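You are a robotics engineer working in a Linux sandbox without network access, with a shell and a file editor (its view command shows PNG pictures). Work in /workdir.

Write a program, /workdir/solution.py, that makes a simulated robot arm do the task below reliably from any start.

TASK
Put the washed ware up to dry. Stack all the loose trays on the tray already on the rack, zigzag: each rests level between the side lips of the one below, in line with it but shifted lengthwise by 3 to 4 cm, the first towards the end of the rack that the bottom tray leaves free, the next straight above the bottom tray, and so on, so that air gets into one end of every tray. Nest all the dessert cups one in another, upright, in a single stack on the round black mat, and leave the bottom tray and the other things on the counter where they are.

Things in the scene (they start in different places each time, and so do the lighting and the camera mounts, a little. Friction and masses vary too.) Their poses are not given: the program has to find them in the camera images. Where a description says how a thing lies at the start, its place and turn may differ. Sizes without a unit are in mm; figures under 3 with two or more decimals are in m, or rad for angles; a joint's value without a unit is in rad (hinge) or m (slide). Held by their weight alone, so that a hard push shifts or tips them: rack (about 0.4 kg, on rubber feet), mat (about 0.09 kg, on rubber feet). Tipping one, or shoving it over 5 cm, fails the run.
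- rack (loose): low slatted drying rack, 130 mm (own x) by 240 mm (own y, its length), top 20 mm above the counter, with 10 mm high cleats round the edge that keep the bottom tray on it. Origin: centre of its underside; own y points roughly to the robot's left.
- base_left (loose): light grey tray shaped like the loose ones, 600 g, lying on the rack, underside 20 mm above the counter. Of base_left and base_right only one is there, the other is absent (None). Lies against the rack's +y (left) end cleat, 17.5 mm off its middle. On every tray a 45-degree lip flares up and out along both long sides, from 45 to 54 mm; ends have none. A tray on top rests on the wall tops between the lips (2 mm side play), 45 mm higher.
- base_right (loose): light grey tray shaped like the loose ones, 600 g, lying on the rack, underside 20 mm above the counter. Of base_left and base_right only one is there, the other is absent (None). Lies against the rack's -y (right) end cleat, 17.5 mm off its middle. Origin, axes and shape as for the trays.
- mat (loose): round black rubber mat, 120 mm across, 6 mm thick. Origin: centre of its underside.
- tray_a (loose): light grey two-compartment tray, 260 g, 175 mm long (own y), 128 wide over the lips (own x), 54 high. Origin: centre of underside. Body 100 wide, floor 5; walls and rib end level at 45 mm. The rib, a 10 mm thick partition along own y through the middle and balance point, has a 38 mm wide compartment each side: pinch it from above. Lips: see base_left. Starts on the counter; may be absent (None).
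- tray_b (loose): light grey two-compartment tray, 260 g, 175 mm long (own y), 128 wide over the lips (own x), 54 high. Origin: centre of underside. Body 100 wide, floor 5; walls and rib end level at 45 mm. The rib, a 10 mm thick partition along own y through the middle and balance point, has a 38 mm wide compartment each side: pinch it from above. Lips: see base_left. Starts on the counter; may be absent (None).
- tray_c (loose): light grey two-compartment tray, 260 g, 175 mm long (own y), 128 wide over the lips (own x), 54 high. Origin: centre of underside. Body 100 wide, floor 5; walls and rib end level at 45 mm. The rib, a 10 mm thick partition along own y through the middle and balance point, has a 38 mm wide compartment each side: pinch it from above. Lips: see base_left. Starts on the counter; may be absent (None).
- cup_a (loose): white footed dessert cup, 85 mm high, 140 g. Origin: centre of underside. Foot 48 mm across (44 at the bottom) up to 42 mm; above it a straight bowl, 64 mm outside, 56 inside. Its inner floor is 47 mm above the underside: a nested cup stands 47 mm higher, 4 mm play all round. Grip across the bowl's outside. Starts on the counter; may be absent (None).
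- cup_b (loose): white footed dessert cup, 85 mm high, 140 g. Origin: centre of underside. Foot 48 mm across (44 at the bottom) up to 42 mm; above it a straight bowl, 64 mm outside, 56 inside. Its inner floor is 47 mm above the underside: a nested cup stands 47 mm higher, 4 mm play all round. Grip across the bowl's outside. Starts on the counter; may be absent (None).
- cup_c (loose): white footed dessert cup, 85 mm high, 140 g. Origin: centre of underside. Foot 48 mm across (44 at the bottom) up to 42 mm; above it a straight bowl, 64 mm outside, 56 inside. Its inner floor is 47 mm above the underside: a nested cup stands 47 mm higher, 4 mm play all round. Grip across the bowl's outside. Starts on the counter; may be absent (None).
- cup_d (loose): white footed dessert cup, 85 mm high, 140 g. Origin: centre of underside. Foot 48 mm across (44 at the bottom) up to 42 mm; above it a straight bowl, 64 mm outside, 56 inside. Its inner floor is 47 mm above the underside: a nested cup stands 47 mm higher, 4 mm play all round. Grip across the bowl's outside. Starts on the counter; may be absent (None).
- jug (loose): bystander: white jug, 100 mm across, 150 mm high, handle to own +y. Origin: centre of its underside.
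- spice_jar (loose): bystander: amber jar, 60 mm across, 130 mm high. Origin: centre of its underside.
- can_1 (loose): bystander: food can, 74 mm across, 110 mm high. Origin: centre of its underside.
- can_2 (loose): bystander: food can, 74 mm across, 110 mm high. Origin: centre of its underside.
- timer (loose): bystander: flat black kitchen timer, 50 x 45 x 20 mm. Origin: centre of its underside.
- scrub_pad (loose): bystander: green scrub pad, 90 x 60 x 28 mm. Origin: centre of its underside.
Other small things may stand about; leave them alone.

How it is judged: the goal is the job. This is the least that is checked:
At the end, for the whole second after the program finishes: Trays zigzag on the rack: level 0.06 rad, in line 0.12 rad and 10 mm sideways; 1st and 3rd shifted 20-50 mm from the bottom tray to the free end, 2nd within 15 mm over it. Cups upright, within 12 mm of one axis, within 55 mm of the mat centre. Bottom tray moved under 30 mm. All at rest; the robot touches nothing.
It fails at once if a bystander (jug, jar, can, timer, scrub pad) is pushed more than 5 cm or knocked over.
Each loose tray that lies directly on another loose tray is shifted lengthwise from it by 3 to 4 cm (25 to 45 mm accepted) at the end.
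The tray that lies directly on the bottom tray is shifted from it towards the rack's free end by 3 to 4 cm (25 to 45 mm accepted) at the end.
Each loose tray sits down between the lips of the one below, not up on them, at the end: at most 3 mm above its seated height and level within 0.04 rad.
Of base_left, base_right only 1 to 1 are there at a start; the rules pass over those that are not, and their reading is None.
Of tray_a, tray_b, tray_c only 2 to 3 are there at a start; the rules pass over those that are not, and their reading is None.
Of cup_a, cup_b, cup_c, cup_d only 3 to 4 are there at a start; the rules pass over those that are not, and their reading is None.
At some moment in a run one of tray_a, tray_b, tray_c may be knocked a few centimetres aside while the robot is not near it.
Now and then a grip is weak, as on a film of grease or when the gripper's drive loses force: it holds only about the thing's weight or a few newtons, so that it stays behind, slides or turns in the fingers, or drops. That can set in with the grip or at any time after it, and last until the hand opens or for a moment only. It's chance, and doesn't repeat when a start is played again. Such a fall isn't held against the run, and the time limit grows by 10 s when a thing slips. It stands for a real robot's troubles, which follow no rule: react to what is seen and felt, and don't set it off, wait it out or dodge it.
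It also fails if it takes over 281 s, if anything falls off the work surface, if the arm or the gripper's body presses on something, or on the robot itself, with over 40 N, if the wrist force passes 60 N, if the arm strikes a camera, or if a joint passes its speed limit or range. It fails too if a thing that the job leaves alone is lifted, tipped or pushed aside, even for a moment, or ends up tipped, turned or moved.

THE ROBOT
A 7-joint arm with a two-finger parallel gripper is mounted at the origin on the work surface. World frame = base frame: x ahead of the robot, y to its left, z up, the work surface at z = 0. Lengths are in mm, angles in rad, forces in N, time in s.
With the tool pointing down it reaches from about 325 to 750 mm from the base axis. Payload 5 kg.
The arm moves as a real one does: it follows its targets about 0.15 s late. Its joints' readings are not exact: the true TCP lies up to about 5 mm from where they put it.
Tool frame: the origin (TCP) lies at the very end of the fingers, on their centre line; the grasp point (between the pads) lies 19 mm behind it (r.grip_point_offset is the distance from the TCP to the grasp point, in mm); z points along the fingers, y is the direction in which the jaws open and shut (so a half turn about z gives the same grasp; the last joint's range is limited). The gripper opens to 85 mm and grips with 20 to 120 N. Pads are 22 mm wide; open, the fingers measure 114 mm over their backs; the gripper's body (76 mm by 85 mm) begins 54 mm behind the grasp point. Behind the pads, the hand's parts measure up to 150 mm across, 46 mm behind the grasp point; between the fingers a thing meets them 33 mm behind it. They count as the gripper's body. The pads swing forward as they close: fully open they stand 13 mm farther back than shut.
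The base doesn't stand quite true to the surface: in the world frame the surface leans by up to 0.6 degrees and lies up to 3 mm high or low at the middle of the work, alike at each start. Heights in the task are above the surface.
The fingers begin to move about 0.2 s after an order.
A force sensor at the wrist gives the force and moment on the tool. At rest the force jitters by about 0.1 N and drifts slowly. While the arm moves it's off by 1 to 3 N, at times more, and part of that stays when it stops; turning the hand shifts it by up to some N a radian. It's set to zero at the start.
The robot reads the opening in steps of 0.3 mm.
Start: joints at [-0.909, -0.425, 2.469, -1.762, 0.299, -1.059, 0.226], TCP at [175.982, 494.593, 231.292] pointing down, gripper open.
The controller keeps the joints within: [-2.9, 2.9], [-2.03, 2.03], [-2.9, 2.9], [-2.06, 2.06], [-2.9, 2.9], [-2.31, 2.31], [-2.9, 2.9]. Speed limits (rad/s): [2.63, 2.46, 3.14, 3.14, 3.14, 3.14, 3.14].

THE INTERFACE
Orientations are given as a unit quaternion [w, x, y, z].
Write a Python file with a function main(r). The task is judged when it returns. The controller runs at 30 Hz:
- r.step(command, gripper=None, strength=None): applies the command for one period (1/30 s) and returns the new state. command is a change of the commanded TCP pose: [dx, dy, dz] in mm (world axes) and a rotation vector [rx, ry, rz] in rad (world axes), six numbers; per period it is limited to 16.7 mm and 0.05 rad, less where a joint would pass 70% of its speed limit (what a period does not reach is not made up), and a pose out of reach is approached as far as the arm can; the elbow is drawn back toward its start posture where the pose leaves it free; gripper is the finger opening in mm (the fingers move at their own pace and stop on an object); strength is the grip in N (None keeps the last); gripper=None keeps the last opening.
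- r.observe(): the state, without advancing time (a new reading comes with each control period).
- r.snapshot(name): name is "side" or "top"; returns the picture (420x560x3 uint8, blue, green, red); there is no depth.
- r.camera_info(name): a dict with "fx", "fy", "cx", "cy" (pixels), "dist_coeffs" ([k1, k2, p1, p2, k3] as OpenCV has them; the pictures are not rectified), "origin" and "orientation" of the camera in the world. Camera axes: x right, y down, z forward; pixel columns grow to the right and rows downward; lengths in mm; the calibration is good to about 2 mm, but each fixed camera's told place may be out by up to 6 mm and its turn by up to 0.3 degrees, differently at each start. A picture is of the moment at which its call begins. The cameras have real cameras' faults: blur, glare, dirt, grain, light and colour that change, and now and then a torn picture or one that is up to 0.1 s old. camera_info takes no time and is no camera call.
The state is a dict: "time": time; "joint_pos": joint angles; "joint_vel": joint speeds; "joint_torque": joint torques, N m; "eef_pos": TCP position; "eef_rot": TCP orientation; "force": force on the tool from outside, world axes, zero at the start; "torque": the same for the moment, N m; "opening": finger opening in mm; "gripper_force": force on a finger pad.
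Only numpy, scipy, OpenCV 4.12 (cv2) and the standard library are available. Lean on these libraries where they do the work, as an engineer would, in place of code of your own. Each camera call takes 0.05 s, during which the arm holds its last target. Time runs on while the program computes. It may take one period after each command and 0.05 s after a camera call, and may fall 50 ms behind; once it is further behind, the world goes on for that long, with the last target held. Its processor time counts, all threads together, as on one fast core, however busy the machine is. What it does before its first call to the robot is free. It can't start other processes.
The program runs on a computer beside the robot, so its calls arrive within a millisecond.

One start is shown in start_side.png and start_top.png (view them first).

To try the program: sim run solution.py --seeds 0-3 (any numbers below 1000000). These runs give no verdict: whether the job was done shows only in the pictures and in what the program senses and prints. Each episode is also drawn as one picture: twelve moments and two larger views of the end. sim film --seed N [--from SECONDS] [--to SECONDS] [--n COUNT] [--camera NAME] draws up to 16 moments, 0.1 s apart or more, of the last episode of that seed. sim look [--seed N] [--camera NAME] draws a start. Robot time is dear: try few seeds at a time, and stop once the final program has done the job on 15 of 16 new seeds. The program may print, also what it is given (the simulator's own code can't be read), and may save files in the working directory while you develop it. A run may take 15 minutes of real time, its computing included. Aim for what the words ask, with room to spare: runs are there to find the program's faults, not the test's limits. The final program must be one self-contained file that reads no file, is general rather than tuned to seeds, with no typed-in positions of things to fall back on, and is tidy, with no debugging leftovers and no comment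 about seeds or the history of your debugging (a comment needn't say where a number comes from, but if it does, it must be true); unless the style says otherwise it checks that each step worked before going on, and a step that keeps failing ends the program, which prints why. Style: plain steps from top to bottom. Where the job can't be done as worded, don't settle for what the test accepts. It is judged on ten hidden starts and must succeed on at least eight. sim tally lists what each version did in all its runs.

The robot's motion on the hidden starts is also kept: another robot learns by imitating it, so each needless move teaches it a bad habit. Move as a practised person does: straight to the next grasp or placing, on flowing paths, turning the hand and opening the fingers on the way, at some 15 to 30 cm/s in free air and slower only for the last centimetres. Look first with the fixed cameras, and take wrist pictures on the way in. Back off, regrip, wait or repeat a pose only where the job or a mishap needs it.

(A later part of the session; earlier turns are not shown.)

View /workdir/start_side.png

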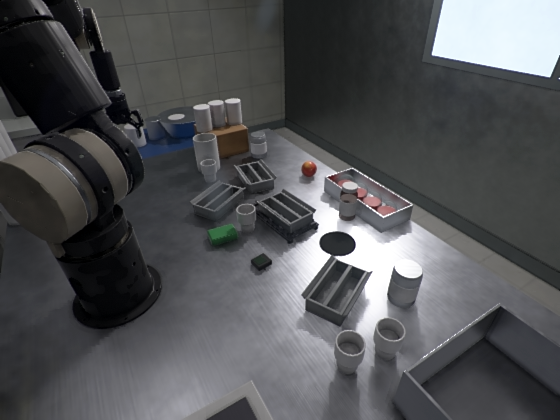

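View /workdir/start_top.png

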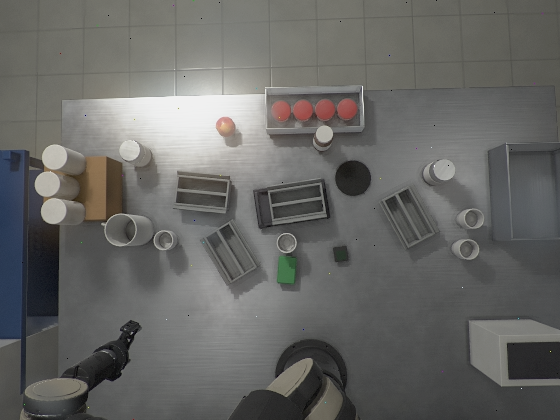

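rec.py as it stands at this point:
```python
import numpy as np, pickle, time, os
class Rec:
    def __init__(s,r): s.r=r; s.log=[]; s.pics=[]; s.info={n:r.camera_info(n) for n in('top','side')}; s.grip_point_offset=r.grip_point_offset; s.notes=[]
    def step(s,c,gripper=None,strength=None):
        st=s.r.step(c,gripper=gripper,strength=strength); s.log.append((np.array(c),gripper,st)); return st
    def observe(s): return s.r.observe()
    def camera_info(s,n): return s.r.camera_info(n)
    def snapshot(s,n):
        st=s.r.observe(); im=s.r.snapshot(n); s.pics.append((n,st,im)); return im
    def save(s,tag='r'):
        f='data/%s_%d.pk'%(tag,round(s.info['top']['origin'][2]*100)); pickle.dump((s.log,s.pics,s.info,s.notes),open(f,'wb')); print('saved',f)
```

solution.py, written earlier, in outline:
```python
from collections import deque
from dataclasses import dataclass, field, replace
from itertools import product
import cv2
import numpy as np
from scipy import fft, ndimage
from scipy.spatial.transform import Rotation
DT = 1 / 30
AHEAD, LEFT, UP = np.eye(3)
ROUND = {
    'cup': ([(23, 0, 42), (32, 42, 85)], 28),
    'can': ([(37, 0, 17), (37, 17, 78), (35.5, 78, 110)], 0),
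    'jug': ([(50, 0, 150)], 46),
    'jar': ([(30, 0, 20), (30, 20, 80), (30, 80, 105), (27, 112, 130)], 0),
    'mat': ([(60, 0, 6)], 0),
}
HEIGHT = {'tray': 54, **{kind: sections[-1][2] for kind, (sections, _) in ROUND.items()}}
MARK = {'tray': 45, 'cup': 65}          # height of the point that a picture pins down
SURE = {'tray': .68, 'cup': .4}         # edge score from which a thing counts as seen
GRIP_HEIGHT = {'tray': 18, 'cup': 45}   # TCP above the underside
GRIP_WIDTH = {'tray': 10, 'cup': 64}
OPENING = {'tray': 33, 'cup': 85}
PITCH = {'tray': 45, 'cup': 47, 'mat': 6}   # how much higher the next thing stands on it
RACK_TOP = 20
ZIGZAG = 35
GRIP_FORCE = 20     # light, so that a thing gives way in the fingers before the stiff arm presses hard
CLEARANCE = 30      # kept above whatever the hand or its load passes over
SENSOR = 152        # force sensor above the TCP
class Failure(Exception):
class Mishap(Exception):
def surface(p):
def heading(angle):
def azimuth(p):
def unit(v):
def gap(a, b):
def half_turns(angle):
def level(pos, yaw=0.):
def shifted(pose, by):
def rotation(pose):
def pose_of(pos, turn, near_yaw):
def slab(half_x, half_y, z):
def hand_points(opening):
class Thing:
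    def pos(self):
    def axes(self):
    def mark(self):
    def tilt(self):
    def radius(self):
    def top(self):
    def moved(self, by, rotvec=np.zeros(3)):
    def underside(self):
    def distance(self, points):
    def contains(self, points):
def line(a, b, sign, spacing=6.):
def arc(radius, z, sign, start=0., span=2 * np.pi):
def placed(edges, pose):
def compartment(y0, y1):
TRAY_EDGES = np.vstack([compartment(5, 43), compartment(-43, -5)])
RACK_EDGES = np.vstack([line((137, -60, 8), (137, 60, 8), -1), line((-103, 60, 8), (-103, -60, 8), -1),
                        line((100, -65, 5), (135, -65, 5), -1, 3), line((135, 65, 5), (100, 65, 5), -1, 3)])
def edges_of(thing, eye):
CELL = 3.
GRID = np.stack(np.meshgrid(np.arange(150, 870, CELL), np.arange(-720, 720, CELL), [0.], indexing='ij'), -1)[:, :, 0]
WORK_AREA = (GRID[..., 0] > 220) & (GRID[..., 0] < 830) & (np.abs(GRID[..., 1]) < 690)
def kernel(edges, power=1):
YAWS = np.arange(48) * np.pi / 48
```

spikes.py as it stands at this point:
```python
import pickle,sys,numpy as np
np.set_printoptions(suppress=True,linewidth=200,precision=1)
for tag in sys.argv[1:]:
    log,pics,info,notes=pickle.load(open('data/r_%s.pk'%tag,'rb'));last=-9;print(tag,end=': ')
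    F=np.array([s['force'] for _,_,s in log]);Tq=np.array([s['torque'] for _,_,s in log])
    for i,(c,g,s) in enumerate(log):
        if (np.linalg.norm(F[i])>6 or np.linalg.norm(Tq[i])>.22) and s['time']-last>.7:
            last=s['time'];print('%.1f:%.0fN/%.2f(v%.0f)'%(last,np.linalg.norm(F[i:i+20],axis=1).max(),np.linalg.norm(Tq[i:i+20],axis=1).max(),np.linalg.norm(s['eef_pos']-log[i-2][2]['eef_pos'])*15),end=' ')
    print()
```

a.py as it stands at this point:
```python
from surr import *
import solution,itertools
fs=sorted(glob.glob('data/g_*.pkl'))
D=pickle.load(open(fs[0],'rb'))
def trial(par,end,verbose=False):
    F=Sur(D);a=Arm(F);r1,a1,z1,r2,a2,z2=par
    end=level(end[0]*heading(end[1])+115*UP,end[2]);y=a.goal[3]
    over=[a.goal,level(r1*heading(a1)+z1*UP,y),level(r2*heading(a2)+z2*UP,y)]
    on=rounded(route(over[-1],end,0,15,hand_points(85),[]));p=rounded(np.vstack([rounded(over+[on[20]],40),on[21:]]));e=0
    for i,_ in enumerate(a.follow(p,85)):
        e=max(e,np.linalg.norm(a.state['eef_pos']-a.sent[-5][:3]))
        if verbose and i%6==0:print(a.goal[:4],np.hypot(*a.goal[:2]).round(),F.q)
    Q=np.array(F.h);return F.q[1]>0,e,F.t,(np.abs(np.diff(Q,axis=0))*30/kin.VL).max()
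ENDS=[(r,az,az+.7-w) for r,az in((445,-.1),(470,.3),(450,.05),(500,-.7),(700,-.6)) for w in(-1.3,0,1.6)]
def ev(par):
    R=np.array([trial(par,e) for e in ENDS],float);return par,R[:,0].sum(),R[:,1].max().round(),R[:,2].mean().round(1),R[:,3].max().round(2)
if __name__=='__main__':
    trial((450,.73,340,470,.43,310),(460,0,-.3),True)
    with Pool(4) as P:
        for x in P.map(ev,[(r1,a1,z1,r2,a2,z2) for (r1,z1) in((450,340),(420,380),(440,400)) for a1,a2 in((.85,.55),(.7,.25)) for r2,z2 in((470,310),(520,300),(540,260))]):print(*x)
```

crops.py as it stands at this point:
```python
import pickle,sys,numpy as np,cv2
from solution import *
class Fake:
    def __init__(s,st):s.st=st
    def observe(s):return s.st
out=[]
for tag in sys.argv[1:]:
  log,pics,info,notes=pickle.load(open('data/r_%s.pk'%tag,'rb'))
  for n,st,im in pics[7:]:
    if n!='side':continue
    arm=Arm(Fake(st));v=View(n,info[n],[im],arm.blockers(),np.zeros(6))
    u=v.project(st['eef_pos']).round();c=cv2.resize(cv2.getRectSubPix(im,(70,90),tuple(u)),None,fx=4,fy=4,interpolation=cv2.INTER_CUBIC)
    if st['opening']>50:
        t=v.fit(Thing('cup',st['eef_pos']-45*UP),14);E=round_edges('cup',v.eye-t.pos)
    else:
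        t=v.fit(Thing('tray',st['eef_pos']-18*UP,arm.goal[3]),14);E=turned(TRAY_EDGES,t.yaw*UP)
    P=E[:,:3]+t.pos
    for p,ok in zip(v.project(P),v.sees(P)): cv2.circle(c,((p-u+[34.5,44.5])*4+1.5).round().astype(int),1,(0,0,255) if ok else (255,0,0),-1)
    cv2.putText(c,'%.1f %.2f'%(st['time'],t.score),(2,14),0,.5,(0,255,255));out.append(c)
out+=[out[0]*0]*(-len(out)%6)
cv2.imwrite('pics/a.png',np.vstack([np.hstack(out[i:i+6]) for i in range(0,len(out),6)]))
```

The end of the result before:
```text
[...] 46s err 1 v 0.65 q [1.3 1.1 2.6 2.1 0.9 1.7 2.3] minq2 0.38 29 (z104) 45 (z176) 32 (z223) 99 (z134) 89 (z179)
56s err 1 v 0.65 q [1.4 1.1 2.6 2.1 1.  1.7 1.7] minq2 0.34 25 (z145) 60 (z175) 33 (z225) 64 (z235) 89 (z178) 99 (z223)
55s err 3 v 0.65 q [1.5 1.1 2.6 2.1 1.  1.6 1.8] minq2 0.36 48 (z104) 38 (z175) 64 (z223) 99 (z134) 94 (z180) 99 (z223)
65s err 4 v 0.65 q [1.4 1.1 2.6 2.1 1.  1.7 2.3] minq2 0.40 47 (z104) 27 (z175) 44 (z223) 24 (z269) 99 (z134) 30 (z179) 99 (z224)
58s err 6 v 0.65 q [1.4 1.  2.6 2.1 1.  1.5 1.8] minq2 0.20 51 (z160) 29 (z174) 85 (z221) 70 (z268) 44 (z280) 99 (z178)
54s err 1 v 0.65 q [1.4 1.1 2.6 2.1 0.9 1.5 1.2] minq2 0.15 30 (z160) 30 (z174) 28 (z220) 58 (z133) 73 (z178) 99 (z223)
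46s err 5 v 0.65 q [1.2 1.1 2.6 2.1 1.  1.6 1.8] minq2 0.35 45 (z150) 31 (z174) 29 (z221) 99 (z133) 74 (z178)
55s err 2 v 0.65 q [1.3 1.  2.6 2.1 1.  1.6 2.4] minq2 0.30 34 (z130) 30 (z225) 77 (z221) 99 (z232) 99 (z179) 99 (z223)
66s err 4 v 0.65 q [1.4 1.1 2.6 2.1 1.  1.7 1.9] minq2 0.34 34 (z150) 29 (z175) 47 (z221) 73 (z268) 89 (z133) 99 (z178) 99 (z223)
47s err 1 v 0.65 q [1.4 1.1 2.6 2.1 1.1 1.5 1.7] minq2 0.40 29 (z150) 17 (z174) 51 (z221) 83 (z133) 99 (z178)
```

```bash
cd /workdir; cat > dev.py <<'E'
import sys; sys.path.insert(0,'/workdir')
import solution as S, numpy as np
from rec import Rec
np.set_printoptions(suppress=True,linewidth=200,precision=1)
J=[None];L=[]
def P(*a): L.append('%.1f '%J[0].arm.state['time']+' '.join('%.2f'%x if isinstance(x,(float,np.floating)) else str(x) for x in a))
def wrap(cls,name,before=None,after=None):
    f=getattr(cls,name)
    def g(self,*a,**k):
        if cls is S.Job: J[0]=self
        if before: before(self,*a)
        o=f(self,*a,**k)
        if after: after(self,o,*a)
        return o
    setattr(cls,name,g)
last=[None];fl=S.fit_level
def fit_level(*a,**k): last[0]=fl(*a,**k);return last[0]
S.fit_level=fit_level
wrap(S.Job,'in_place',after=lambda j,o,t,v:P('   ?',v.name,t.kind,t.pos,o,last[0].pos-t.pos,last[0].score,last[0].shown))
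wrap(S.Job,'reach_for',before=lambda j,t:P('REACH',t.kind,t.pose[:3],t.pose[3:].round(2).tolist()))
def took(j,o,t): P('took shift',float((j.taken_from[:3]-j.arm.pos)@j.arm.turn.apply(S.LEFT)),'grip',j.calibration[j.grip],j.arm.state['opening'],'corr',j.arm.jacobian@j.arm.joint_errors)
wrap(S.Job,'take',after=took)
wrap(S.Job,'see_grip',after=lambda j,o,v:P('see_grip',o,j.calibration[j.grip],j.swing))
wrap(S.Arm,'lower',after=lambda a,o,t,*x:P('lower',None if o is None else o[:3],a.pos-t[:3]))
wrap(S.Job,'lose',before=lambda j,t:P('LOSE',t.kind,t.pos))
wrap(S.Job,'adopt',before=lambda j,t,s:P('ADOPT',t.kind,s.pos,s.pose[3:].round(2).tolist(),s.score))
wrap(S.Job,'recognise',after=lambda j,o,*a:P('RECOGNISE',o,a[-1]))
wrap(S.Job,'put_aside',before=lambda j:P('ASIDE'))
def audit(r):
    j=J[0];a=j.arm
    if j.held: return
    away=-1 if j.piles['cup'][0].pos[1]>0 else 1
    a.go(j.path(S.level(560*S.heading(away*.85)+260*S.UP,a.goal[3]+away*.85),20,0))
    v=[j.look('top',3),j.look('side',3)];T=j.piles['tray'];o=[]
    for t in T:
        s=fl(v[0],t,8,30);o.append('(%.0f %.1f %.3f s%.2f v%.2f)'%((s.pos-T[0].pos)@j.free_end,(s.pos-T[0].pos)@np.cross(S.UP,j.free_end),S.half_turns(s.pose[3]-T[0].pose[3]),s.score,s.shown))
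    C=j.piles['cup'];s=fl(v[0],C[-1])
    print('AUDIT',*o,'cups',*[(c.pos-C[0].pos) for c in C[1:]],s.pos-C[-1].pos,'%.2f'%s.score)
def main(r):
    r=Rec(r)
    try: S.main(r); audit(r)
    finally: r.notes=L; r.save()
E
cat > notes.py <<'E'
import pickle,sys
for t in sys.argv[2:]:
    print('==',t)
    for l in pickle.load(open('data/r_%s.pk'%t,'rb'))[3]:
        if sys.argv[1]=='all' or '?' not in l or (sys.argv[1]=='bad' and 'False' in l): print(l)
E
cat > go.sh <<'E'
sim run $1 --seeds $2 > out.txt; grep -v "drawn\|printed" out.txt | sed 's/(forces smoothed.*limit)//'; grep drawn out.txt | sed 's/.*: //' | tr '\n' ' '
T=$(grep -o 'r_[0-9]*' out.txt | cut -c3-); echo; python3 spikes.py $T; [ -n "$3" ] && python3 notes.py $3 $T
E
bash go.sh dev.py 1-4 bad
```

```text
seed 1: ran (75.81 s, 1.01 s of it while the program computed)
  peaks : {'wrist_N': 27.11, 'joint_speed': 0.67}
    50.7 s: the pile of trays has been disturbed
    Done: 4 cups nested, 2 trays stacked.
    AUDIT (0 0.0 0.000 s0.00 v0.00) (35 1.1 -0.014 s0.97 v0.27) (-1 0.2 -0.004 s0.97 v1.00) cups [-0.8  0.1  6. ] [-0.   0.2 52.8] [  0.7   0.2 100.1] [  1.    0.5 147.2] [0.7 0.5 0. ] 0.57
    saved data/r_134839.pk
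seed 2: stopped at 173.51 s: the program stopped with an error, or used up its computing time (173.51 s, 1.86 s of it while the program computed)
  peaks : {'wrist_N': 52.76, 'joint_speed': 0.67}
    Traceback (most recent call last):
      File "/workdir/dev.py", line 42, in main
        finally: r.notes=L; r.save()
                            ~~~~~~^^
      File "/workdir/rec.py", line 11, in save
        f='data/%s_%d.pk'%(tag,round(s.info['top']['origin'][2]*100)); pickle.dump((s.log,s.pics,s.info,s.notes),open(f,'wb')); print('saved',f)
                                                                       ~~~~~~~~~~~^^^^^^^^^^^^^^^^^^^^^^^^^^^^^^^^^^^^^^^^^^^^
    OSError: [Errno 27] File too large
    56.9 s: the pile of trays has been disturbed
    71.4 s: the pile of trays has been disturbed
    79.9 s: the tray would not go down
    93.6 s: the pile of trays has been disturbed
    107.5 s: the pile of trays has been disturbed
    115.8 s: the tray would not go down
    130.6 s: the pile of trays has been disturbed
    150.6 s: the pile of trays has been disturbed
    173.5 s: the pile of trays has been disturbed
    Stopped: too many mishaps, the last: the pile of trays has been disturbed.
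seed 3: stopped at 75.63 s: the program stopped with an error, or used up its computing time (75.63 s, 1.45 s of it while the program computed)
  peaks : {'wrist_N': 29.42, 'joint_speed': 0.67}
    Traceback (most recent call last):
      File "/workdir/dev.py", line 42, in main
        finally: r.notes=L; r.save()
                            ~~~~~~^^
      File "/workdir/rec.py", line 11, in save
        f='data/%s_%d.pk'%(tag,round(s.info['top']['origin'][2]*100)); pickle.dump((s.log,s.pics,s.info,s.notes),open(f,'wb')); print('saved',f)
                                                                       ~~~~~~~~~~~^^^^^^^^^^^^^^^^^^^^^^^^^^^^^^^^^^^^^^^^^^^^
    OSError: [Errno 27] File too large
    32.2 s: the tray has moved
    47.4 s: the tray has moved
    54.5 s: the pile of trays has been disturbed
    63.5 s: the tray has moved
    Done: 3 cups nested, 2 trays stacked.
    AUDIT (0 0.0 0.000 s0.00 v0.00) (6 -2.6 -0.013 s0.99 v0.24) (2 0.3 0.000 s0.99 v1.00) cups [-0.2 -4.3  5.9] [-1.5 -3.7 52.7] [-0.4 -2.7 99.7] [0.7 0.6 0. ] 0.81
seed 4: ran (62.23 s, 0.37 s of it while the program computed)
  peaks : {'wrist_N': 24.34, 'joint_speed': 0.67}
    Done: 3 cups nested, 3 trays stacked.
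    AUDIT (0 0.0 0.000 s0.00 v0.00) (35 1.1 0.000 s0.00 v0.00) (-0 2.5 0.010 s0.98 v0.24) (38 1.6 0.004 s0.97 v1.00) cups [-4.  -2.5  5.9] [-4.2 -1.9 53. ] [ -4.2  -1.7 100.7] [ 0.2 -0.1  0. ] 0.83
    saved data/r_137231.pk
4 run
/workdir/pics/film_31_1.png /workdir/pics/film_31_2.png /workdir/pics/film_31_3.png /workdir/pics/film_31_4.png 
134839: 6.6:26N/0.93(v2) 9.6:28N/1.17(v4) 13.7:12N/0.39(v5) 17.8:23N/0.98(v4) 22.4:28N/0.92(v2) 26.5:12N/0.79(v5) 32.1:13N/0.54(v7) 37.4:10N/0.40(v4) 42.5:5N/0.68(v8) 45.9:19N/0.51(v3) 50.3:12N/0.34(v2) 58.4:6N/0.61(v6) 61.2:24N/0.79(v4) 65.6:12N/0.37(v1) 69.4:7N/0.24(v2) 
137231: 6.7:14N/0.46(v4) 11.3:14N/0.67(v4) 15.8:16N/0.88(v6) 20.1:16N/0.58(v4) 25.7:16N/0.61(v5) 30.8:28N/0.46(v7) 35.0:7N/0.37(v7) 39.0:6N/0.29(v7) 43.5:12N/0.26(v2) 47.5:4N/0.29(v3) 51.8:10N/0.44(v1) 55.8:7N/0.43(v4) 
== 134839
0.0 REACH cup [ 449.5 -323.2    1.6] [0.0, 0.0, 0.0]
6.2 lower None [-0.3  0.4  3.9]
6.7 took shift -0.36 grip [ -0.3   0.  -45.1] 62.33 corr [0.3 0.3 0. ]
8.0 see_grip False [ -0.7   0.  -45.3] 0.00
9.6 lower [-3.2  2.8 23.1] [0.1 0.1 0.1]
10.1 REACH cup [ 547.7 -437.     2.1] [0.0, 0.0, 0.0]
13.2 lower None [-0.1  0.3  3. ]
13.7 took shift 0.14 grip [ -0.4  -0.1 -45.1] 63.21 corr [ 0.2  0.5 -0.3]
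15.4 see_grip False [  1.1  -0.1 -44.5] 0.00
17.9 lower [-1.7  0.6 18.1] [ 0.1 -0.1 -0.8]
18.3 REACH cup [454.8 127.7   0.7] [0.0, 0.0, 0.0]
22.0 lower None [-0.5 -0.1  3.3]
22.4 took shift 1.64 grip [ -0.1  -0.1 -43.9] 64.97 corr [-3.4  0.5 -2.1]
24.5 see_grip False [  0.7  -0.2 -43.8] 0.00
26.5 lower [-1.5 -0.2 10.7] [ 0.1 -0.1  0.8]
26.9 REACH cup [433.9 473.4   0.3] [0.0, 0.0, 0.0]
31.6 lower None [-0.5 -0.   3.2]
32.1 took shift 0.15 grip [ -0.3  -0.1 -45.1] 64.39 corr [-3.5  0.3 -2.3]
35.3 see_grip False [ -0.8  -0.1 -45.2] 0.00
37.4 lower [-0.   1.   9.3] [ 0.1 -0.3  0.7]
37.8 REACH tray [624.5 266.9   1.6] [1.67, 0.0, 0.0]
42.0 lower None [-0.7  0.3  3.9]
42.6 took shift 0.49 grip [ -0.3  -0.  -18.4] 9.70 corr [-3.1  1.7 -2.3]
44.1 see_grip False [ -0.2   0.  -18.4] 0.00
45.9 lower [-2.1 -0.3  8.2] [ 0.1 -0.1  0.2]
46.3 REACH tray [417.2 290.2   0.7] [2.67, 0.0, 0.0]
49.8 lower None [-0.3 -0.1  3.6]
50.4    ? top tray [592.4  65.4  67.1] False [  2.1 -30.5   0. ] 0.63 1.00
50.4    ? side tray [592.4  65.4  67.1] False [-4.3 42.6  0. ] 0.64 1.00
50.4    ? top tray [592.4  65.4  67.1] False [  2.1 -30.5   0. ] 0.62 1.00
50.4 LOSE tray [592.4  65.4  67.1]
50.7 RECOGNISE False False
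53.4 ADOPT tray [584.5 114.4  67.2] [1.69, 0.0, 0.0] 0.96
53.4 RECOGNISE True True
53.4 REACH tray [584.5 114.4  67.2] [1.69, 0.0, 0.0]
57.9 lower None [-0.4  0.3  3.7]
58.4 took shift -0.83 grip [  0.3   0.2 -17.4] 9.70 corr [-3.9  1.5 -2.8]
59.2 see_grip False [  0.8   0.2 -17.5] 0.00
59.2    ? side tray [596.5  29.8  22. ] False [-0.9  1.7  0. ] 0.67 0.45
59.2    ? side tray [596.5  29.8  22. ] False [-6.1 39.9  0. ] 0.73 0.45
59.2 LOSE tray [596.5  29.8  22. ]
61.2 lower [-2.3 -0.5 11.1] [0.2 0.  0.3]
61.6 REACH tray [414.2 289.3   0.8] [2.67, 0.0, -0.0]
65.2 lower None [-0.3 -0.2  4.2]
65.7 took shift 0.30 grip [ -3.2  -0.  -18. ] 9.70 corr [-4.6 -1.  -2.6]
67.8 see_grip False [ -3.    0.  -18.1] 0.00
69.4 lower [-1.8 -0.1  7. ] [ 0.1 -0.1  0.7]
== 137231
0.0 REACH cup [ 543.3 -360.3    2.2] [0.0, 0.0, 0.0]
6.3 lower None [-0.2  0.2  3.4]
6.8 took shift 0.18 grip [ -1.2  -0.  -45.5] 64.09 corr [-0.8 -0.4 -0.3]
9.6 see_grip False [ -0.5  -0.1 -45.2] 0.00
11.3 lower [-2.6  0.1 12. ] [ 0.   0.1 -0.3]
11.8 REACH cup [452.4 493.8   0.6] [0.0, 0.0, 0.0]
15.4 lower None [-0.6 -0.   3.3]
15.9 took shift 0.83 grip [  0.   -0.  -44.6] 62.33 corr [ 0.7 -2.5 -1. ]
18.0 see_grip False [  1.3   0.  -44.2] 0.00
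20.1 lower [-2.6 -0.  15. ] [0.  0.4 0.6]
20.5 REACH cup [ 356.6 -450.2    1.6] [0.0, 0.0, 0.0]
25.2 lower None [-0.6 -0.1  3.4]
25.8 took shift -0.91 grip [ -0.4  -0.  -45.4] 64.68 corr [-2.4  0.4 -1.4]
29.1 see_grip False [ -0.9   0.  -45.7] 0.00
30.8 lower [-1.3 -0.9 29. ] [0.3 0.  2.1]
31.2 REACH tray [488.1 253.    1.2] [0.69, 0.0, 0.0]
34.5 lower None [-0.8 -0.   4.1]
35.0 took shift -1.81 grip [  0.4   0.2 -17. ] 9.70 corr [-2.6 -0.3 -2.1]
37.3 see_grip False [  1.4   0.2 -17. ] 0.00
37.3    ? side tray [534.2 -41.3  21.5] False [ 0.9 -0.1  0. ] 0.68 0.73
37.3    ? side tray [534.2 -41.3  21.5] False [ 0.9 -0.1  0. ] 0.68 0.73
37.3 LOSE tray [534.2 -41.3  21.5]
39.0 lower [-0.4  0.8  4.4] [-0.1  0.   1.6]
39.4 REACH tray [ 419.2 -211.5    1.2] [2.84, 0.0, 0.0]
43.0 lower None [-0.6  0.4  3.4]
43.5 took shift 0.32 grip [  0.4  -0.  -18.1] 9.70 corr [-3.1  1.9 -2.3]
45.7 see_grip False [  0.7   0.  -18.2] 0.00
47.5 lower [-0.7  0.5  5.1] [0.1 0.  0.2]
47.9 REACH tray [ 673.5 -215.6    2. ] [0.76, 0.0, 0.0]
51.3 lower None [-0.5  0.2  2.8]
51.8 took shift -0.06 grip [ -0.5   0.1 -18. ] 9.70 corr [-2.4  2.7 -3.3]
53.9 see_grip False [ -0.8   0.  -17.7] 0.00
55.8 lower [-0.7  0.3  5.1] [ 0.1  0.  -0.7]
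```

```bash
cd /workdir; ls -la data/r_*; cat > rec.py <<'E'
import numpy as np, pickle, time, os, cv2
class Rec:
    def __init__(s,r): s.r=r; s.log=[]; s.pics=[]; s.info={n:r.camera_info(n) for n in('top','side')}; s.notes=[]
    def step(s,c,gripper=None,strength=None):
        st=s.r.step(c,gripper=gripper,strength=strength); s.log.append((np.array(c),gripper,st)); return st
    def observe(s): return s.r.observe()
    def camera_info(s,n): return s.r.camera_info(n)
    def snapshot(s,n):
        st=s.r.observe(); im=s.r.snapshot(n); s.pics.append((n,st,im)); return im
    def save(s):
        f='data/r_%d'%round(s.info['top']['origin'][2]*100)
        pickle.dump((s.log,len(s.pics),s.info,s.notes),open(f+'.pk','wb')); print('saved',f)
        for k in range(0,len(s.pics),40): pickle.dump(s.pics[k:k+40],open(f+'.p%d'%k,'wb'))
def load(tag):
    f='data/r_%s'%tag;log,n,info,notes=pickle.load(open(f+'.pk','rb'))
    return log,sum([pickle.load(open(f+'.p%d'%k,'rb')) for k in range(0,n,40)],[]) if isinstance(n,int) else n,info,notes
E
df -h /workdir | tail -1; sim film --seed 2 --from 50 --to 80 --n 16 --camera side
```

View /workdir/pics/film_31_2.png

View /workdir/pics/film_31_3.png

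```text
-rw-r--r-- 1 agent agent 53554875 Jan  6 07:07 data/r_134839.pk
-rw-r--r-- 1 agent agent 67108864 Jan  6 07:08 data/r_134970.pk
-rw-r--r-- 1 agent agent 19781441 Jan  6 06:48 data/r_136656.pk
-rw-r--r-- 1 agent agent 36388831 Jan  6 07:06 data/r_137231.pk
-rw-r--r-- 1 agent agent 67108864 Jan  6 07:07 data/r_138273.pk
/dev/vda        252G  2.6G   79G   4% /
picture: /workdir/pics/part_6_2.png
```

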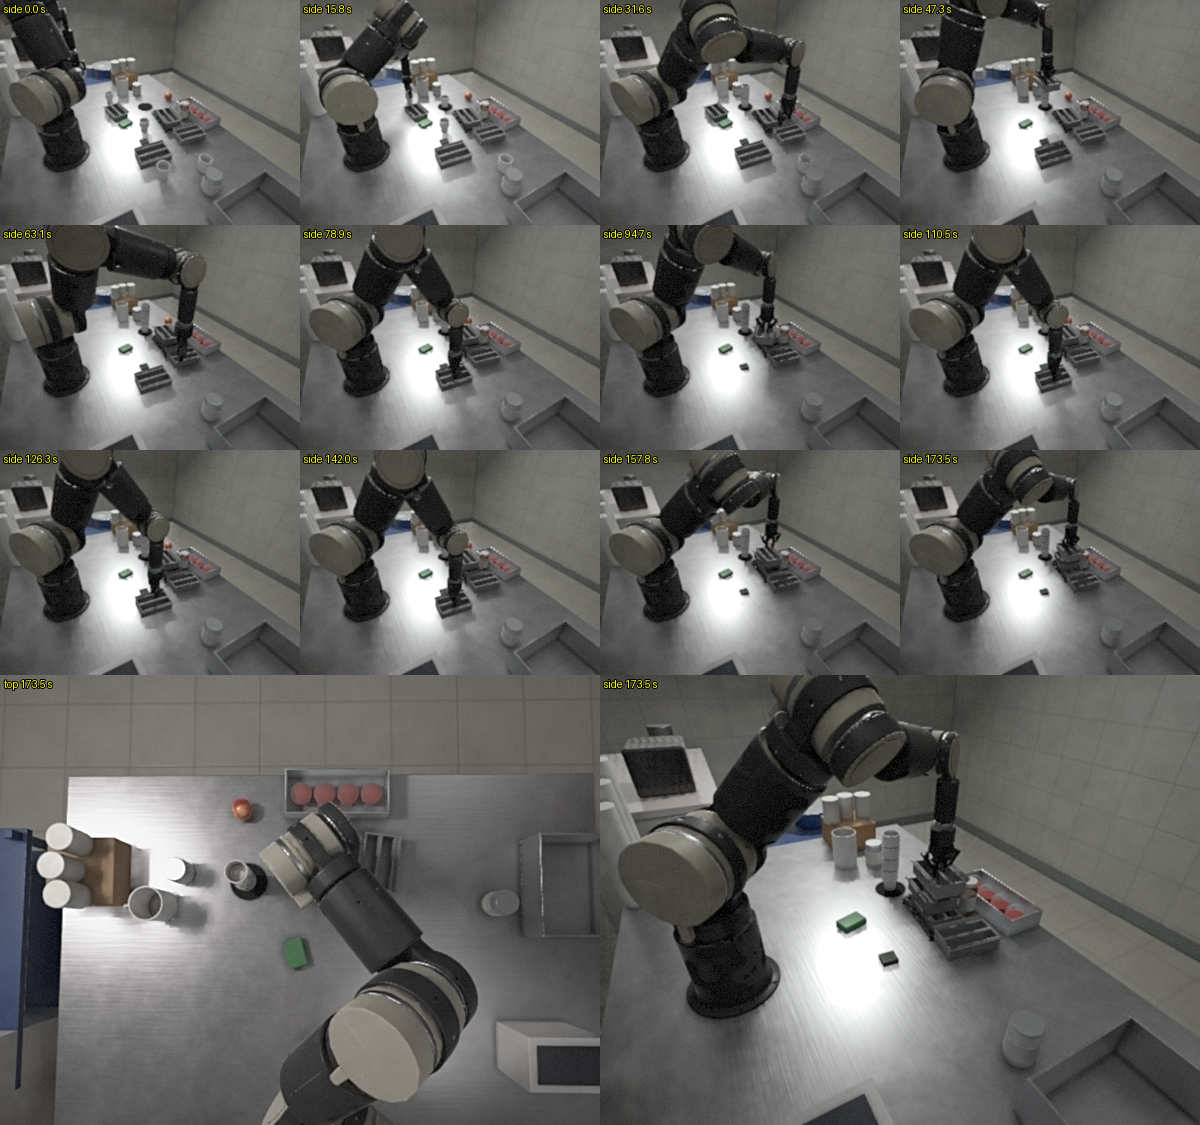

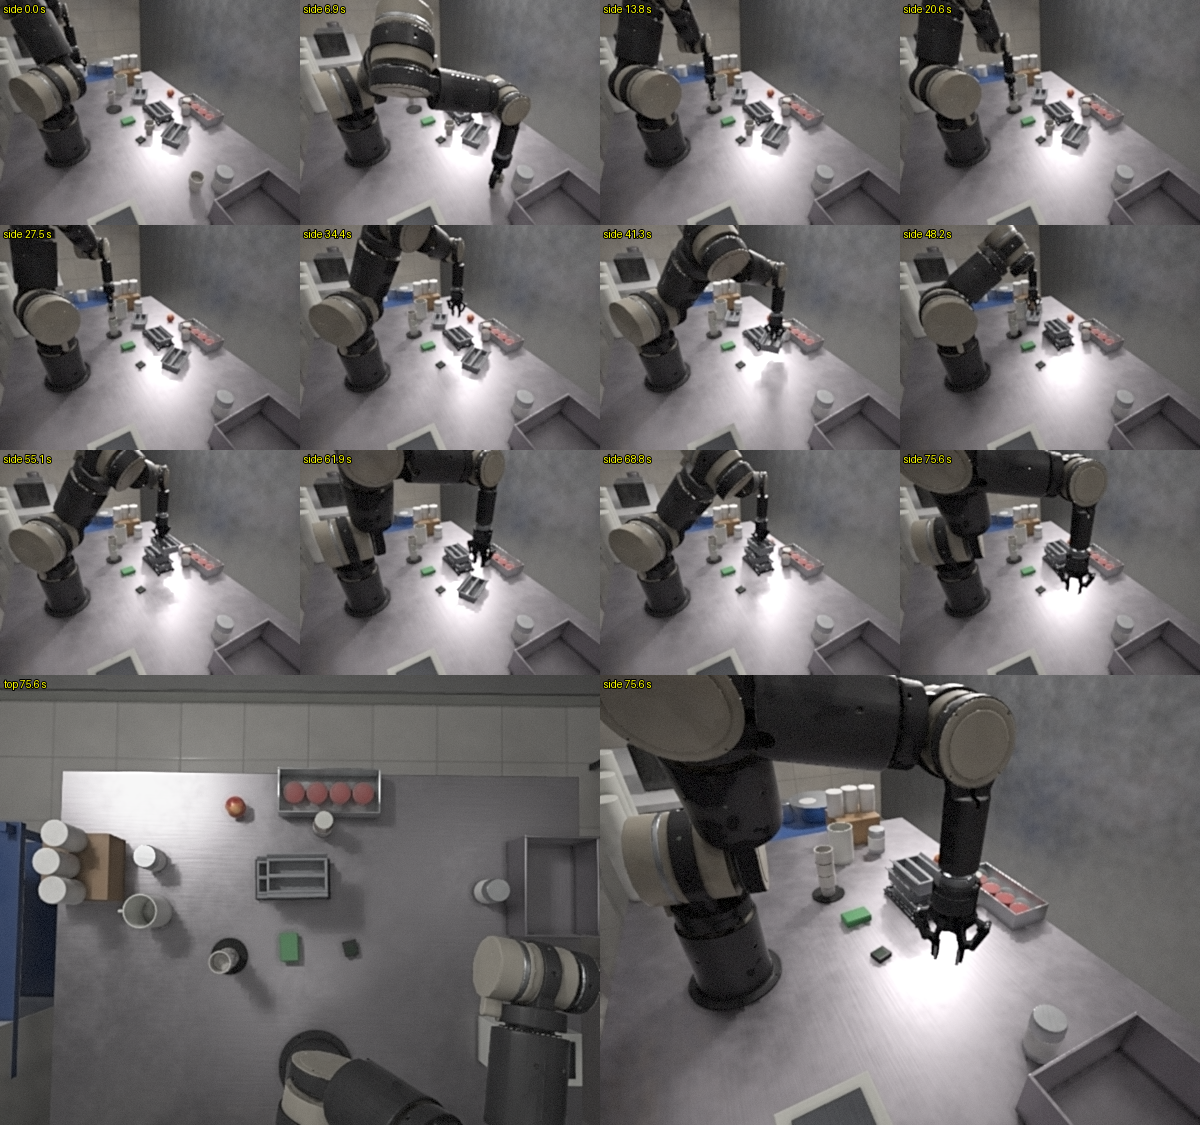

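```bash
cd /workdir; cat > a.py <<'E'
import pickle,numpy as np,glob
for tag,z in(('134970',1349.70),('138273',1382.73)):
    u=pickle._Unpickler(open('data/r_%s.pk'%tag,'rb'))
    try:u.load()
    except Exception as e: pass
    objs=list(u.memo.values())
    pics=[o for o in objs if isinstance(o,tuple) and len(o)==3 and isinstance(o[0],str) and o[0] in('top','side') and getattr(o[2],'shape',None)==(420,560,3)]
    log=[o for o in objs if isinstance(o,tuple) and len(o)==3 and isinstance(o[2],dict) and 'time' in o[2]]
    info=[d['info'] for d in map(lambda f:pickle.load(open(f,'rb')),glob.glob('data/g_*.pkl')) if abs(d['info']['top']['origin'][2]-z)<.02][0]
    print(len(pics),len(log),pics[-1][1]['time']);pickle.dump((log,pics,info,[]),open('data/r_%s.pk'%tag,'wb'))
E
python3 a.py
cat > replay.py <<'E'
import sys,cv2,dev,numpy as np
from dev import S,L
from rec import load
class End(Exception):pass
class Rep:
    def __init__(s,tag):
        s.log,s.pics,s.info,_=load(tag);s.i=0;s.k=0;s.st=s.pics[0][1]
    def observe(s):return s.st
    def camera_info(s,n):return s.info[n]
    def step(s,c,gripper=None,strength=None):
        if s.i>=len(s.log):raise End
        s.st=s.log[s.i][2];s.i+=1;return s.st
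    def snapshot(s,n):
        if s.k>=len(s.pics) or s.pics[s.k][0]!=n or abs(s.pics[s.k][1]['time']-s.st['time'])>1.5:print('diverged at',s.st['time']);raise End
        s.k+=1;s.im=s.pics[s.k-1][2];return s.im
CASES=[];ip=S.Job.in_place;lk=S.Job.look
def look(j,n,f=1):
    v=lk(j,n,f);v.im=j.r.im;v.things=[S.replace(t) for t in v.things];return v
def in_place(j,t,v):
    o=ip(j,t,v);CASES.append((tag,j.arm.state['time'],S.replace(t),v,o,dev.last[0]));return o
S.Job.in_place=in_place;S.Job.look=look
def crop(c):
    tag,tm,t,v,o,seen=c
    u=v.project(t.mark).round();im=cv2.resize(cv2.getRectSubPix(v.im,(80,64),tuple(u)),None,fx=4,fy=4,interpolation=cv2.INTER_CUBIC)
    im=(255*(im/255.)**.7).astype(np.uint8);P=S.edges_of(t,v.eye)[:,:3]
    for p,ok in zip(v.project(P),v.sees(P,t)): cv2.circle(im,((p-u+[39.5,31.5])*4+1.5).round().astype(int),0,(0,0,255) if ok else (255,0,0),-1)
    cv2.putText(im,'%s %.1f %s s%.2f v%.2f'%(tag,tm,o,seen.score,seen.shown),(2,14),0,.5,(0,255,255));return im
def sheet(cs):
    out=[crop(c) for c in cs[:24]];out+=[out[0]*0]*(-len(out)%6)
    cv2.imwrite('pics/a.png',np.vstack([np.hstack(out[i:i+6]) for i in range(0,len(out),6)]))
if __name__=='__main__':
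    for tag in sys.argv[1:]:
        try:S.main(Rep(tag))
        except End:pass
        if tag in('134970','138273'):print(*[l for l in L if 'False' in l or '?' not in l and float(l.split()[0])>31],sep='\n')
        L.clear()
    import pickle;pickle.dump(CASES,open('/tmp/cases.pk','wb'))
    sheet([c for c in CASES if c[4] is False])
E
OMP_NUM_THREADS=1 python3 replay.py 138273 134970 134839 137231
```

View /workdir/pics/a.png

```text
90 4830 88.875
93 2077 70.6833
32.2 s: the tray has moved
47.4 s: the tray has moved
54.5 s: the pile of trays has been disturbed
63.5 s: the tray has moved
Done: 3 cups nested, 2 trays stacked.
11.0 see_grip False [  1.   0. -45.] 0.00
18.0 see_grip False [  4.5   0.1 -44.1] 0.00
27.0 see_grip False [  0.8  -0.  -44.9] 0.00
31.6    ? side tray [588.5 351.8   1.7] False [0.6 0.  0. ] 0.68 1.00
31.6    ? side tray [588.5 351.8   1.7] False [ 0.2 -0.1  0. ] 0.54 1.00
32.2 LOSE tray [588.5 351.8   1.7]
32.2 RECOGNISE False False
35.9 ADOPT tray [563.6 417.5   0.5] [1.04, 0.0, 0.0] 0.94
35.9 RECOGNISE True True
35.9 REACH tray [ 576.9 -174.     2.2] [0.56, 0.0, 0.0]
39.8 lower None [-0.5  0.5  3.1]
40.4 took shift 0.44 grip [ -0.6  -0.  -17.8] 9.70 corr [-2.3  1.4 -1.9]
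42.2 see_grip False [  0.3   0.1 -17.7] 0.00
44.0 lower [-0.5  0.6  4.1] [0.1 0.2 0.1]
44.4 REACH tray [564.2 417.7   0.6] [1.04, 0.0, 0.0]
46.8    ? side tray [564.2 417.7   0.6] False [19.8 34.8 -0. ] 0.85 1.00
46.8    ? side tray [564.2 417.7   0.6] False [20.3 35.9 -0. ] 0.77 1.00
47.4 LOSE tray [564.2 417.7   0.6]
47.4 ADOPT tray [585.4 455.6   1.2] [1.1, 0.0, 0.0] 0.88
47.4 RECOGNISE True False
47.4 REACH tray [585.4 455.6   1.2] [1.1, 0.0, 0.0]
50.8 lower None [-0.5 -0.1  3. ]
51.3 took shift 1.37 grip [  1.3  -0.2 -16.5] 9.70 corr [-2.2 -1.1 -2.3]
54.0 see_grip False [  1.3  -0.2 -16.5] 0.00
54.0    ? side tray [595.9  98.7  66.9] False [-2.3  4.8  0. ] 0.59 0.56
54.0    ? side tray [595.9  98.7  66.9] False [-2.5 -8.3  0. ] 0.65 0.56
54.0 LOSE tray [595.9  98.7  66.9]
54.5 ASIDE
56.4 see_grip False [ -0.1  -0.  -16.9] 0.00
57.7 lower [-1.6  0.4  8.6] [ 0.1 -0.   1.2]
58.1 RECOGNISE False False
60.9 ADOPT tray [596.3  98.4  66.8] [1.6, 0.0, 0.0] 0.99
60.9 RECOGNISE True True
60.9 REACH tray [ 579.2 -173.2    2.5] [0.56, 0.0, 0.0]
62.9    ? side tray [ 579.2 -173.2    2.5] False [-36.8 -21.7   0. ] 0.98 0.91
62.9    ? side tray [ 579.2 -173.2    2.5] False [-37.1 -21.3   0. ] 0.95 0.91
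63.5 LOSE tray [ 579.2 -173.2    2.5]
63.5 ADOPT tray [ 543.  -194.4    2. ] [0.55, 0.0, 0.0] 0.89
63.5 RECOGNISE True False
63.5 REACH tray [ 543.  -194.4    2. ] [0.55, 0.0, 0.0]
65.9 lower None [-0.1  0.2  4. ]
66.5 took shift 0.19 grip [ -0.1   0.  -17.9] 9.70 corr [-3.3  1.6 -1.7]
68.3 see_grip False [  0.2   0.1 -18. ] 0.00
68.3    ? side tray [596.3  98.3  66.8] False [-1.4 -3.2  0. ] 0.65 0.46
70.3 lower [-0.9  0.2  5.4] [0.1 0.2 0. ]
56.9 s: the pile of trays has been disturbed
71.4 s: the pile of trays has been disturbed
79.9 s: the tray would not go down
diverged at 90.625
10.2 see_grip False [  3.1  -0.1 -44.4] 0.00
17.9 see_grip False [ -1.7  -0.1 -45.7] 0.00
26.4 see_grip False [ -0.3  -0.  -45. ] 0.00
33.7 lower None [-0.2  0.3  3.3]
34.2 took shift -0.41 grip [  1.2   0.1 -44.4] 64.09 corr [-1.4  0.5 -0.6]
37.4 see_grip False [  0.5   0.1 -44.7] 0.00
39.9 lower [-1.2 -0.6 15.4] [ 0.1 -0.  -0.8]
40.3 REACH tray [361.8 244.    0.4] [1.69, 0.0, 0.0]
44.9 lower None [-0.5 -0.3  3.1]
45.5 took shift -1.36 grip [ -0.1   0.1 -17.6] 9.70 corr [-3.  -1.8 -0.9]
48.1 see_grip False [ -0.    0.1 -17.6] 0.00
49.8 lower [-1.1  0.3  6.1] [ 0.2 -0.1  0.5]
50.2 REACH tray [ 676.  -193.2    2.4] [3.02, 0.0, 0.0]
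53.8 lower None [-0.4  0.3  3.6]
54.3 took shift -0.03 grip [ -1.1   0.  -18.4] 9.70 corr [-1.9  2.4 -1.3]
56.3 see_grip False [ -1.8  -0.  -18.2] 0.00
56.3    ? side tray [645.4  31.9  67.9] False [ 3.5 -4.9  0. ] 0.80 0.52
56.3    ? side tray [645.4  31.9  67.9] False [ 3.  -4.8  0. ] 0.79 0.52
56.3 LOSE tray [645.4  31.9  67.9]
56.9 ASIDE
58.9 see_grip False [ -1.7  -0.  -18.2] 0.00
60.5 lower [-0.4  0.5  4.6] [0.1 0.1 0.3]
60.9 RECOGNISE False False
64.1 ADOPT tray [645.5  31.6  67.5] [1.44, 0.0, 0.0] 0.98
64.1 RECOGNISE True True
64.1 REACH tray [ 394.7 -239.     1.5] [3.05, 0.0, 0.0]
68.0 lower None [-0.4  0.4  3.2]
68.5    ? top tray [ 680.4 -189.1    2.6] False [-24.5  13.   -0. ] 0.39 1.00
68.5    ? side tray [ 680.4 -189.1    2.6] False [-26.8   5.9   0. ] 0.55 1.00
68.5    ? top tray [ 680.4 -189.1    2.6] False [-24.5  13.    0. ] 0.41 1.00
68.5 LOSE tray [ 680.4 -189.1    2.6]
68.5 took shift 0.19 grip [  0.1  -0.  -18.1] 9.70 corr [-3.3  2.4 -1.3]
70.8 see_grip False [ -0.9  -0.3 -18. ] 0.00
70.8    ? side tray [645.5  31.6  67.5] False [ 4.2 -8.6  0. ] 0.67 0.42
70.8    ? side tray [645.5  31.6  67.5] False [ 4.6 -7.5  0. ] 0.86 0.41
70.8 LOSE tray [645.5  31.6  67.5]
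71.4 ASIDE
73.8 see_grip False [ -0.7  -0.3 -18. ] 0.00
74.7 lower [-1.9  3.7 23.8] [-0.1 -0.1  5.1]
75.4 see_grip False [ -0.6  -0.3 -18.1] 0.00
76.1 lower [-4.4  7.3 55. ] [-0.7  0.9  4.8]
76.9 see_grip False [ -0.6  -0.3 -18.1] 0.00
77.6 lower [-5.5  6.7 53.6] [-0.5  0.5  4.3]
78.4 see_grip False [ -0.7  -0.3 -18.1] 0.00
79.1 lower [-5.4  8.1 61.4] [-0.6  0.8  4.2]
79.9 see_grip False [ -0.7  -0.3 -18.2] 0.00
79.9 ASIDE
80.6 see_grip False [ -0.6  -0.3 -18.2] 0.00
81.6 lower [-2.9  9.  56.3] [-0.1 -0.4  4. ]
82.4 see_grip False [ -0.6  -0.3 -18.2] 0.00
83.1 lower [-4.6  6.7 49.1] [-0.7  0.8  4. ]
83.5 RECOGNISE False False
86.2 ADOPT tray [645.4  31.7  67.5] [1.44, 0.0, 0.0] 0.98
86.2 RECOGNISE True True
86.2 ADOPT tray [ 657.9 -157.9    2.4] [3.01, 0.0, 0.0] 0.94
86.2 RECOGNISE True False
86.2 REACH tray [ 401.7 -234.2    2.8] [3.05, 0.0, 0.0]
90.4 lower None [-0.4  0.4  3.2]
50.7 s: the pile of trays has been disturbed
Done: 4 cups nested, 2 trays stacked.
Done: 3 cups nested, 3 trays stacked.
```

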